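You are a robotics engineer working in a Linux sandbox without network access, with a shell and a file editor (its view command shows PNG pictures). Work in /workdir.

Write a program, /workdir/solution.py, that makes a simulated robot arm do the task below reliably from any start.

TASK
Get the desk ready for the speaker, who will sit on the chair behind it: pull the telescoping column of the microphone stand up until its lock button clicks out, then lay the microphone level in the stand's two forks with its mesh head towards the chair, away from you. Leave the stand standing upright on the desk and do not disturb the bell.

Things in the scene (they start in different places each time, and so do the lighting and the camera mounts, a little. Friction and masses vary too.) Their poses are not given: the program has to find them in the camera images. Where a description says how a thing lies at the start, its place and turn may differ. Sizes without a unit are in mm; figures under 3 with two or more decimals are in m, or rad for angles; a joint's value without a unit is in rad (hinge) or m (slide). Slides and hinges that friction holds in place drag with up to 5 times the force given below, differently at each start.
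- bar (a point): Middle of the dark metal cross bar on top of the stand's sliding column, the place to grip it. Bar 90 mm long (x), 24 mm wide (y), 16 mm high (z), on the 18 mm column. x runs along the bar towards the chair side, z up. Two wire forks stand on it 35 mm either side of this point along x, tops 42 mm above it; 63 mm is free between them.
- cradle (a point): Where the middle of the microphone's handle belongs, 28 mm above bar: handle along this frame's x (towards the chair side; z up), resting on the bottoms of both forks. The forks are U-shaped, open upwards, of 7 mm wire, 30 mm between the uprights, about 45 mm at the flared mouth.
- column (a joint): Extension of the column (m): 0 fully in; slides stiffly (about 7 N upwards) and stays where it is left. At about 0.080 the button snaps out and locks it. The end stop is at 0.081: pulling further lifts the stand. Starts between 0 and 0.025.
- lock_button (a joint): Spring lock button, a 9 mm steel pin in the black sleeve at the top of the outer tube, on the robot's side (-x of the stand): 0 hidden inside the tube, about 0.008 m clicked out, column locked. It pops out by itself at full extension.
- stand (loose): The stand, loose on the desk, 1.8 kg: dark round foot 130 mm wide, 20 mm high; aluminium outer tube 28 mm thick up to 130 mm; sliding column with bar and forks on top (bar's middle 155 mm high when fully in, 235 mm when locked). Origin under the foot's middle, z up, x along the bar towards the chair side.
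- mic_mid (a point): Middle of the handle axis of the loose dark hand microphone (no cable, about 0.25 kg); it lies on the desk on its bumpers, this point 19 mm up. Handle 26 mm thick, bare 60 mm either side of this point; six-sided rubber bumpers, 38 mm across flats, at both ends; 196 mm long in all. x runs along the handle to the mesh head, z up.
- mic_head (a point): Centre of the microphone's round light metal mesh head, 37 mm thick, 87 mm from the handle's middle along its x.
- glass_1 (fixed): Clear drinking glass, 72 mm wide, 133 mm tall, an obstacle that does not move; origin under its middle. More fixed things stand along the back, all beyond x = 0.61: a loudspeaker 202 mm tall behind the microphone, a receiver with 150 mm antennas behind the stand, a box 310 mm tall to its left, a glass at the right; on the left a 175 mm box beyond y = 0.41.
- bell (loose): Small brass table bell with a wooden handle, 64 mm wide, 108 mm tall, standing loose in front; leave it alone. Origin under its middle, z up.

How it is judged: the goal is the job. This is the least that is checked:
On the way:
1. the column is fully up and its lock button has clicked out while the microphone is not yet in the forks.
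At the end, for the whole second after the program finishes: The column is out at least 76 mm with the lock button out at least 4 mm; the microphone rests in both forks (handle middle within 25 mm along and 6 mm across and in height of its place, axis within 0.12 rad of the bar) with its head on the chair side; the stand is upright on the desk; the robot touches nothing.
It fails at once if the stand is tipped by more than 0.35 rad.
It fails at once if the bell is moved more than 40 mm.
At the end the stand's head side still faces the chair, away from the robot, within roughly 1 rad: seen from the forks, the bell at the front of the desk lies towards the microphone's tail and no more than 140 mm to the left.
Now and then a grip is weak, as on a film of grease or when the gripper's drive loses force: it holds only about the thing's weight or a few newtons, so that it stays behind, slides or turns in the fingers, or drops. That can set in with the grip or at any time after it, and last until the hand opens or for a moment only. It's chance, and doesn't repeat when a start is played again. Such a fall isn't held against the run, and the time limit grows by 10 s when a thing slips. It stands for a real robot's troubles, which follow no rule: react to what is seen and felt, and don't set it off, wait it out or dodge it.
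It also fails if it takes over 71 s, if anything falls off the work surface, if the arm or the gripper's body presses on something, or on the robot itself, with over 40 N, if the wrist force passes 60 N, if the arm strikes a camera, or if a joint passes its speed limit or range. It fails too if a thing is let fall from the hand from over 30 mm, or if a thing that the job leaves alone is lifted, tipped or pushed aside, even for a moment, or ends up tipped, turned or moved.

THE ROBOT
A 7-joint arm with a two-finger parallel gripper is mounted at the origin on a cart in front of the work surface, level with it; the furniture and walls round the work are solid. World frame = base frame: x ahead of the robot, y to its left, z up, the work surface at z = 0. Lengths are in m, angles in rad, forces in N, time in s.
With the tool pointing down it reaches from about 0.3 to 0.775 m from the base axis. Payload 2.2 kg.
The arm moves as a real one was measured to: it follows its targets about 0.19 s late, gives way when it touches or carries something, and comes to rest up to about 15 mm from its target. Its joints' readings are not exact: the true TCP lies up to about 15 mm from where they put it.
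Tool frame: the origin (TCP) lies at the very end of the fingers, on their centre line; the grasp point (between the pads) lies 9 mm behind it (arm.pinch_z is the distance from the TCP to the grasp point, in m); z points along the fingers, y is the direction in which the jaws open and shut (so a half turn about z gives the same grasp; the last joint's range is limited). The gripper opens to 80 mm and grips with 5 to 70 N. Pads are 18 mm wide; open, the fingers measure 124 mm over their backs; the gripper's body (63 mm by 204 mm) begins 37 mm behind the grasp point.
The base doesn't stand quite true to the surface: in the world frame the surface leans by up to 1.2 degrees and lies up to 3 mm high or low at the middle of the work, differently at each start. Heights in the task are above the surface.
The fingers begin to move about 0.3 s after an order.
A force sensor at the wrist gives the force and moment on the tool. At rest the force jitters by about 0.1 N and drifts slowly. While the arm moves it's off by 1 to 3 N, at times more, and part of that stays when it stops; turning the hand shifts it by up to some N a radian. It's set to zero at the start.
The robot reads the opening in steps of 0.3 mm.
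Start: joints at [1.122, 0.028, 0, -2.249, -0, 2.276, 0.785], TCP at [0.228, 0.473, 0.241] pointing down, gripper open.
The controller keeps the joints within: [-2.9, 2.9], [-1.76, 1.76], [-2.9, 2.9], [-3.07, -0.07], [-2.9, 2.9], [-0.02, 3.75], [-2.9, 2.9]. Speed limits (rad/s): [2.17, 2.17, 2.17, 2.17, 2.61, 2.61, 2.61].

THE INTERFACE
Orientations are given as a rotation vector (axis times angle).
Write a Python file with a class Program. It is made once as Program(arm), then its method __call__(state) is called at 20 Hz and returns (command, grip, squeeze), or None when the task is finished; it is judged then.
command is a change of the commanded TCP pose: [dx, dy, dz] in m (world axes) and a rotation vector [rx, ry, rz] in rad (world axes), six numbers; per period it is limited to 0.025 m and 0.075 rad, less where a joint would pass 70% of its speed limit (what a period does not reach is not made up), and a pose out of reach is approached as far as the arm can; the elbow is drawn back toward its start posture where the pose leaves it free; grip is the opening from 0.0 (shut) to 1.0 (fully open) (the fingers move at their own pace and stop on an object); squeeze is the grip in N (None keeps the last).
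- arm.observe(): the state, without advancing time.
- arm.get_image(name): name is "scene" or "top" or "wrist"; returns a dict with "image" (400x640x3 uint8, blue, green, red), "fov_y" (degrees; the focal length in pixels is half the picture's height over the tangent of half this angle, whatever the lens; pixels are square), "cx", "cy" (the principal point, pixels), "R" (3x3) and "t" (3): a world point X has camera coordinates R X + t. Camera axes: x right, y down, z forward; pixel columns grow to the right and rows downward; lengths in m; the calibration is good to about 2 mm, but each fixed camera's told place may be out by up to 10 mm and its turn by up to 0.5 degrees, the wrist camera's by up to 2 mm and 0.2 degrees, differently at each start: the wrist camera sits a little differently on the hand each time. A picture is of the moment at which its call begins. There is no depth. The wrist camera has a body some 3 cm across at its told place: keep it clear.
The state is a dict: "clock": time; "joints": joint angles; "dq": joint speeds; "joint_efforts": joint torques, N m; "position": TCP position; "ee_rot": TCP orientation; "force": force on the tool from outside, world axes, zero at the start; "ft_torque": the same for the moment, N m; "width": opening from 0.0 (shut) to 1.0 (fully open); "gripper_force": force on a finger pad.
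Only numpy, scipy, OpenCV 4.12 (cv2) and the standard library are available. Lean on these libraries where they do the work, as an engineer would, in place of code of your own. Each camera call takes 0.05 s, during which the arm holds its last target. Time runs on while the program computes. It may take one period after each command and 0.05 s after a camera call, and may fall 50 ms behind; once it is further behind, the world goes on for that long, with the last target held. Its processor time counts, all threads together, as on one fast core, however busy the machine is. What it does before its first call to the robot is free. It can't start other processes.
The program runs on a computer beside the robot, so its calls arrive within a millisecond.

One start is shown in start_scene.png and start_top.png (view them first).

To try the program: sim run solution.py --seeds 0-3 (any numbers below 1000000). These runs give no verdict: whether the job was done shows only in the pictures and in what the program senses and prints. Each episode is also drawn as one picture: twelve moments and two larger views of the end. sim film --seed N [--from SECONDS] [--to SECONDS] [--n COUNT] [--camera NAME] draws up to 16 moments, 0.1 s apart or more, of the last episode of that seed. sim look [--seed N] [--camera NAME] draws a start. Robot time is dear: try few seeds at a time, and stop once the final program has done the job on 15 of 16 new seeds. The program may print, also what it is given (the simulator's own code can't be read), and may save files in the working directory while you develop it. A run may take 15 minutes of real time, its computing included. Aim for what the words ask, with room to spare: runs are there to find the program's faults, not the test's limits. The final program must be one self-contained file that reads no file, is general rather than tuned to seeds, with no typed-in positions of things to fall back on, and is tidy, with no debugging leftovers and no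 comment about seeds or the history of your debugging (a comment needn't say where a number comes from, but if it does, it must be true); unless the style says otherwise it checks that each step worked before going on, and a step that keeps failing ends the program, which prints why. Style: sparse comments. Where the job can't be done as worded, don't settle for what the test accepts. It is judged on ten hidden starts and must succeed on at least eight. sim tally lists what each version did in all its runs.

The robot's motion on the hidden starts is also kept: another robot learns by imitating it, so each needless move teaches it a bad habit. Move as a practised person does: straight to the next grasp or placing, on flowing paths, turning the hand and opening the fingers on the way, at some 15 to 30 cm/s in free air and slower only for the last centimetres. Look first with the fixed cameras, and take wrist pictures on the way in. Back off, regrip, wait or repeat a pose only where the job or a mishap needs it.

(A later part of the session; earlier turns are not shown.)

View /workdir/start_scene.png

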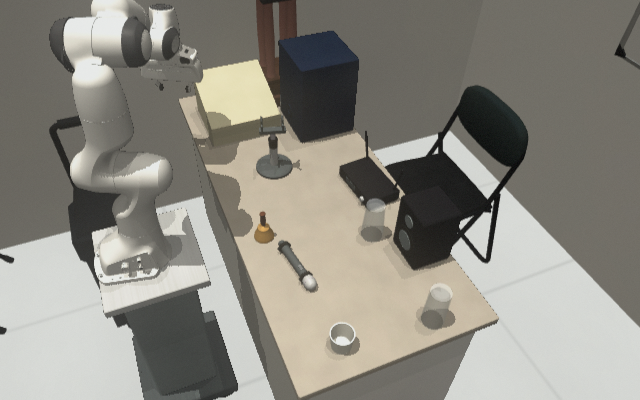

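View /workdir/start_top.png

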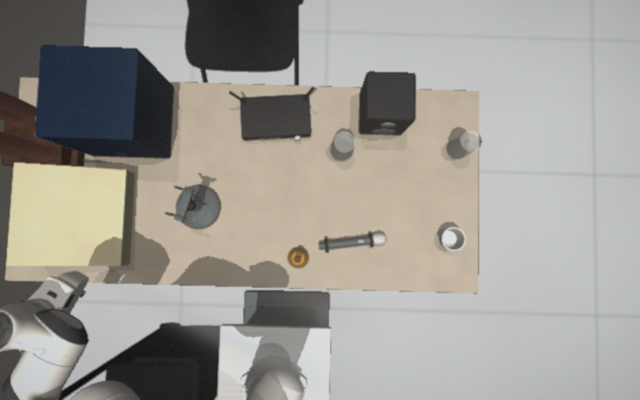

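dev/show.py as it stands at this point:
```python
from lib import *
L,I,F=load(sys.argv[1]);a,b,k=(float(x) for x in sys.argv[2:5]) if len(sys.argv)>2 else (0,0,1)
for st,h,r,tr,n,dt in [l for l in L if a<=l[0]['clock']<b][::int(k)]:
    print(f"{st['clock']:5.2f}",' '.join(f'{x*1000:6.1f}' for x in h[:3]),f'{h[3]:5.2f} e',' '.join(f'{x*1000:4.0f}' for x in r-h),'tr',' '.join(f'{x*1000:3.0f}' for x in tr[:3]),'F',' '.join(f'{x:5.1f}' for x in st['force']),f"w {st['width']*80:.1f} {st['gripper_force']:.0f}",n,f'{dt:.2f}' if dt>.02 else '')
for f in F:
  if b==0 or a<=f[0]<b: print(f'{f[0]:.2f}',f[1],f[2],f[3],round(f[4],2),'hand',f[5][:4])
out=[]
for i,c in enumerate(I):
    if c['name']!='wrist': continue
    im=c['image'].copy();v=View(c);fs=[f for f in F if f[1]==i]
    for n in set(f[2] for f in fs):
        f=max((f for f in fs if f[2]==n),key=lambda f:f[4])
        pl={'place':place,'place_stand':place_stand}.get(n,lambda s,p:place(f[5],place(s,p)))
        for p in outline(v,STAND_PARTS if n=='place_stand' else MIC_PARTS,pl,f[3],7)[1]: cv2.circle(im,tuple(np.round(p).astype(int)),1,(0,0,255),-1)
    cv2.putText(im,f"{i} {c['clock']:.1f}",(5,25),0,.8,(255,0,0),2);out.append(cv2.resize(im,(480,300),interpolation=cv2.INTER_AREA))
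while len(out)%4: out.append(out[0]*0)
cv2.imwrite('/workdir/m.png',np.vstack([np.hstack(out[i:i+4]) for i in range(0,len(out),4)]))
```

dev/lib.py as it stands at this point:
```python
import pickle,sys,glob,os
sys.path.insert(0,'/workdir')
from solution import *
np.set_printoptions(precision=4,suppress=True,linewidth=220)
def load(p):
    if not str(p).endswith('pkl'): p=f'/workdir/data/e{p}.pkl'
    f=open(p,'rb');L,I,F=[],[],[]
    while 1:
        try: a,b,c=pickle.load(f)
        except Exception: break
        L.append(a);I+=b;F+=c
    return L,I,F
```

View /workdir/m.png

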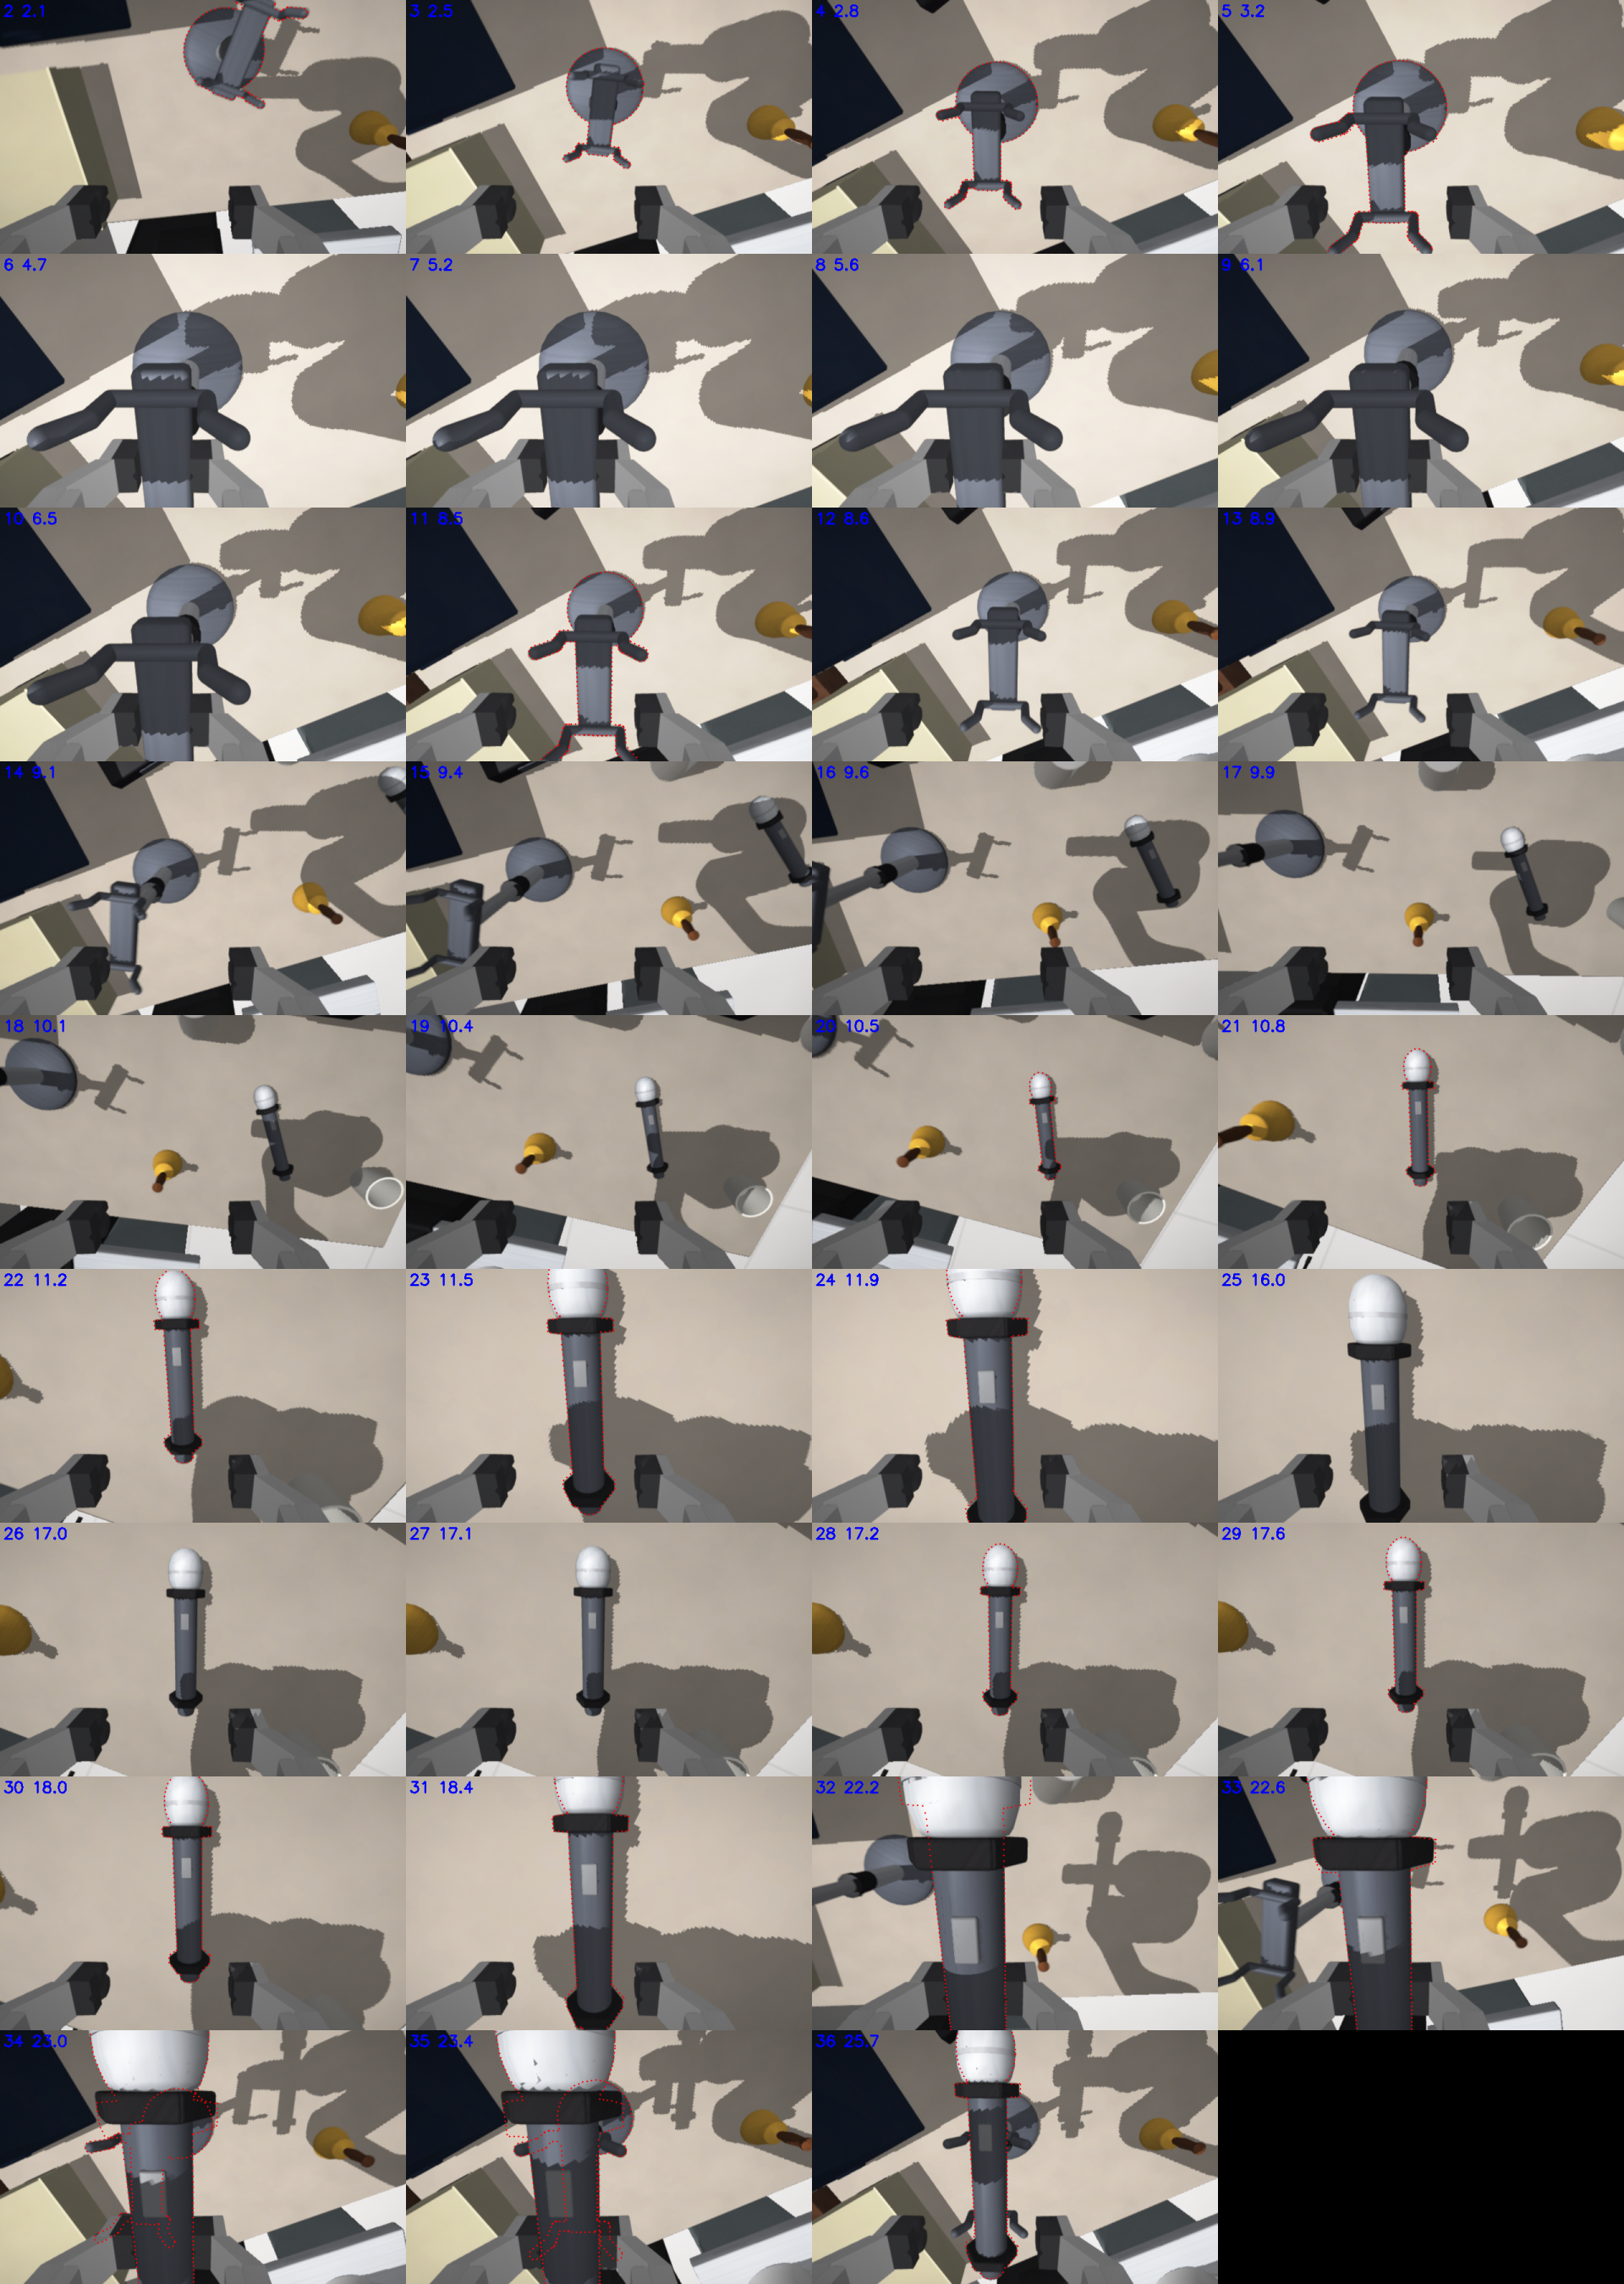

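```bash
cd /workdir; python3 dev/show.py 2 13.2 14.4 2 | cut -c1-170; cat > dev/t6.py <<'E'
from lib import *
D=[]
for s in (0,2):
    L,I,F=load(s);x=[f for f in F if f[1]==11][0][3]
    for i in range(11,16): D.append((s,i,View(I[i],finger_parts(I[i]['hand'],I[i]['width'])),x))
for r,h in((.065,.02),(.065,.012),(.065,.008),(.065,.006),(.064,.012),(.0635,.016),(.0625,.02)):
    P=STAND_PARTS[:-1]+[np.vstack([tube(.065,(-.153,),sides=72),tube(r,(-.155+h,),sides=72)])];R=[]
    for s,i,v,x in D:
        x=x.copy();x[6]=.085
        y,c,q=fit(v,P,place_stand,x,spread(.01,.01,.01,.05,.03,.03,.02),(16,10,6,4,4));R.append([y[6]*1000,y[2]*1000,q])
    print(r,h);print(np.round(np.array(R).T,2))
L,I,F=load(2);L0,I0,F0=load(0)
z=lambda im,k:cv2.resize(np.clip(im*1.5,0,255).astype(np.uint8),None,fx=k,fy=k,interpolation=cv2.INTER_CUBIC)
out=[]
for I_,F_,i in((I,F,33),(I0,F0,45)):
    c=I_[i];v=View(c);f=max((f for f in F_ if f[1]==i),key=lambda f:f[4]);print(f)
    g=np.stack(np.meshgrid(np.arange(-.112,.113,.00025),np.arange(-.04,.04,.00025),[0]),-1)[:,:,0]
    im=cv2.remap(c['image'],v.project(place(f[5],place(f[3],g))).astype(np.float32),None,1)
    for k in range(8,900,40): im[:,k]=(0,0,255)
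    for k in range(0,320,40): im[k]=(0,0,255)
    out.append(im[:,:900])
cv2.imwrite('/workdir/m.png',np.vstack([np.hstack([z(I[17]['image'][80:200,:150],6),z(I[32]['image'][100:220,:150],6)]),np.hstack(out)]))
for L_ in (L,L0):
  for n in('pick_mic/approach','lay_mic/approach'):
    A=np.array([np.r_[axes(l[1]).T@l[0]['force'],axes(l[1]).T@l[0]['ft_torque'],l[1][4]] for l in L_ if l[4]==n and .06<l[1][2]<.25]);print(n,A.mean(0))
E
python3 dev/t6.py
```

View /workdir/m.png

```text
13.22  499.0 -271.8    8.7  0.47 e    0   -0   -1   -2    4   -3 tr   4  -3  -4 F  -0.3  -0.3   0.0 w 60.1 0 pick_mic/grip 
13.32  498.9 -272.0    8.4  0.47 e    0    0   -0   -6    3   -3 tr   4  -3  -4 F  -0.2  -0.3   0.1 w 57.8 0 pick_mic/grip 
13.43  498.9 -272.2    8.2  0.48 e    0    0    0   -9    2   -2 tr   4  -3  -4 F  -0.3  -0.4   0.1 w 49.3 0 pick_mic/grip 
13.53  498.9 -272.3    8.1  0.48 e    0    0    0  -12    2   -2 tr   4  -3  -4 F  -0.2  -0.3   0.2 w 39.5 0 pick_mic/grip 
13.62  498.8 -272.4    8.1  0.48 e    0    1    0  -14    2   -1 tr   4  -3  -4 F  -0.2  -0.3   0.2 w 29.4 0 pick_mic/grip 
13.72  498.9 -272.3    8.0  0.48 e    0    0    0  -13    1   -1 tr   4  -3  -4 F  -1.0   0.3   1.5 w 24.9 45 pick_mic/grip 
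13.82  498.9 -272.3    8.0  0.48 e    0    0    0  -13    1   -1 tr   4  -3  -4 F  -1.8   0.5   3.3 w 24.9 45 lay_mic/approach 
13.93  498.9 -272.3    8.0  0.48 e    0    0    3  -12    1   -1 tr   4  -3  -4 F  -2.5   1.5   5.2 w 24.9 45 lay_mic/approach 
14.03  499.0 -272.3    8.0  0.48 e    0    0   12  -12    0   -1 tr   4  -3  -4 F  -2.5   1.2   2.7 w 24.9 45 lay_mic/approach 
14.12  499.2 -272.5    8.2  0.48 e   -0    1   28  -10   -1    0 tr   4  -3  -4 F  -0.2  -0.2  -3.1 w 24.9 45 lay_mic/approach 
14.22  500.8 -273.4   11.1  0.47 e    0    0    0    0    0    0 tr   4  -3  -4 F  -0.9  -0.1  -4.3 w 24.9 45 lay_mic/bed_down/finish 
14.32  504.6 -274.8   20.9  0.47 e   -4    1  -10    3    5    8 tr   3  -3  -5 F   0.3   0.3  -2.8 w 24.9 45 lay_mic/bed_down/finish 
0.065 0.02
[[ 93.84  93.73  93.71  93.85  93.34  94.44  94.64  94.87  96.8   95.91]
 [243.48 243.38 242.97 242.05 238.68 241.08 240.52 239.04 237.37 232.58]
 [  1.     1.     1.     1.     0.99   0.94   0.99   0.97   0.96   0.98]]
0.065 0.012
[[ 85.9   85.86  85.78  85.87  84.7   86.5   86.75  86.83  87.27  85.29]
 [243.51 243.42 243.   242.15 238.86 241.16 240.57 239.11 237.57 233.02]
 [  1.     1.     1.     1.     1.     0.94   0.99   0.98   0.98   0.99]]
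0.065 0.008
[[ 81.92  81.9   81.8   81.89  80.3   82.47  82.75  82.78  83.21  81.83]
 [243.53 243.43 243.   242.19 238.96 241.14 240.59 239.15 237.85 234.27]
 [  1.     1.     1.     1.     0.99   0.93   0.99   0.97   0.98   0.99]]
0.065 0.006
[[ 79.95  79.95  79.82  79.92  78.18  80.53  80.82  80.75  80.95  79.49]
 [243.53 243.44 243.01 242.21 239.   241.19 240.61 239.14 237.84 234.54]
 [  1.     1.     1.     1.     0.99   0.94   0.99   0.96   0.98   0.97]]
0.064 0.012
[[ 81.11  80.83  80.99  81.29  80.48  81.9   81.89  82.13  83.55  82.6 ]
 [243.57 243.48 243.03 242.23 238.88 241.17 240.62 239.2  237.69 233.74]
 [  1.     1.     1.     1.     0.99   0.92   0.99   0.97   0.98   0.99]]
0.0635 0.016
[[ 82.85  82.49  82.55  83.13  82.91  83.78  83.49  83.91  85.91  84.61]
 [243.58 243.48 243.03 242.22 238.86 241.16 240.62 239.21 237.68 232.99]
 [  1.     1.     1.     1.     1.     0.92   0.99   0.97   0.98   1.  ]]
0.0625 0.02
[[ 82.53  81.96  82.14  83.4   83.55  83.77  82.9   83.47  86.68  85.84]
 [243.58 243.49 243.04 242.23 238.85 241.13 240.64 239.22 237.6  232.98]
 [  1.     1.     1.     1.     1.     0.91   0.99   0.96   0.98   0.99]]
(22.625, 33, 'placer', array([-0.0042, -0.0005,  0.0098, -0.0046, -0.0335, -0.0431]), np.float64(0.5128205128205128), array([ 0.5491,  0.0706,  0.3213, -0.2664, -0.0281,  0.0122]))
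(35.3083, 45, 'placer', array([ 0.0056, -0.0015,  0.0117,  3.1484, -0.0278,  0.0198]), np.float64(0.6329113924050633), array([ 0.5952, -0.0004,  0.3222,  1.809 , -0.0212, -0.0219]))
pick_mic/approach [-0.2701 -0.2718  0.0367 -0.0179  0.0297 -0.002   0.0055]
lay_mic/approach [-0.5927 -0.5556 -2.4928 -0.0594  0.0882 -0.0043 -0.0253]
pick_mic/approach [ 0.2326 -0.5427  0.0018 -0.0282  0.0187 -0.0045  0.0026]
lay_mic/approach [-0.208  -0.5914 -2.8708 -0.0376  0.0954 -0.0136 -0.0158]
```

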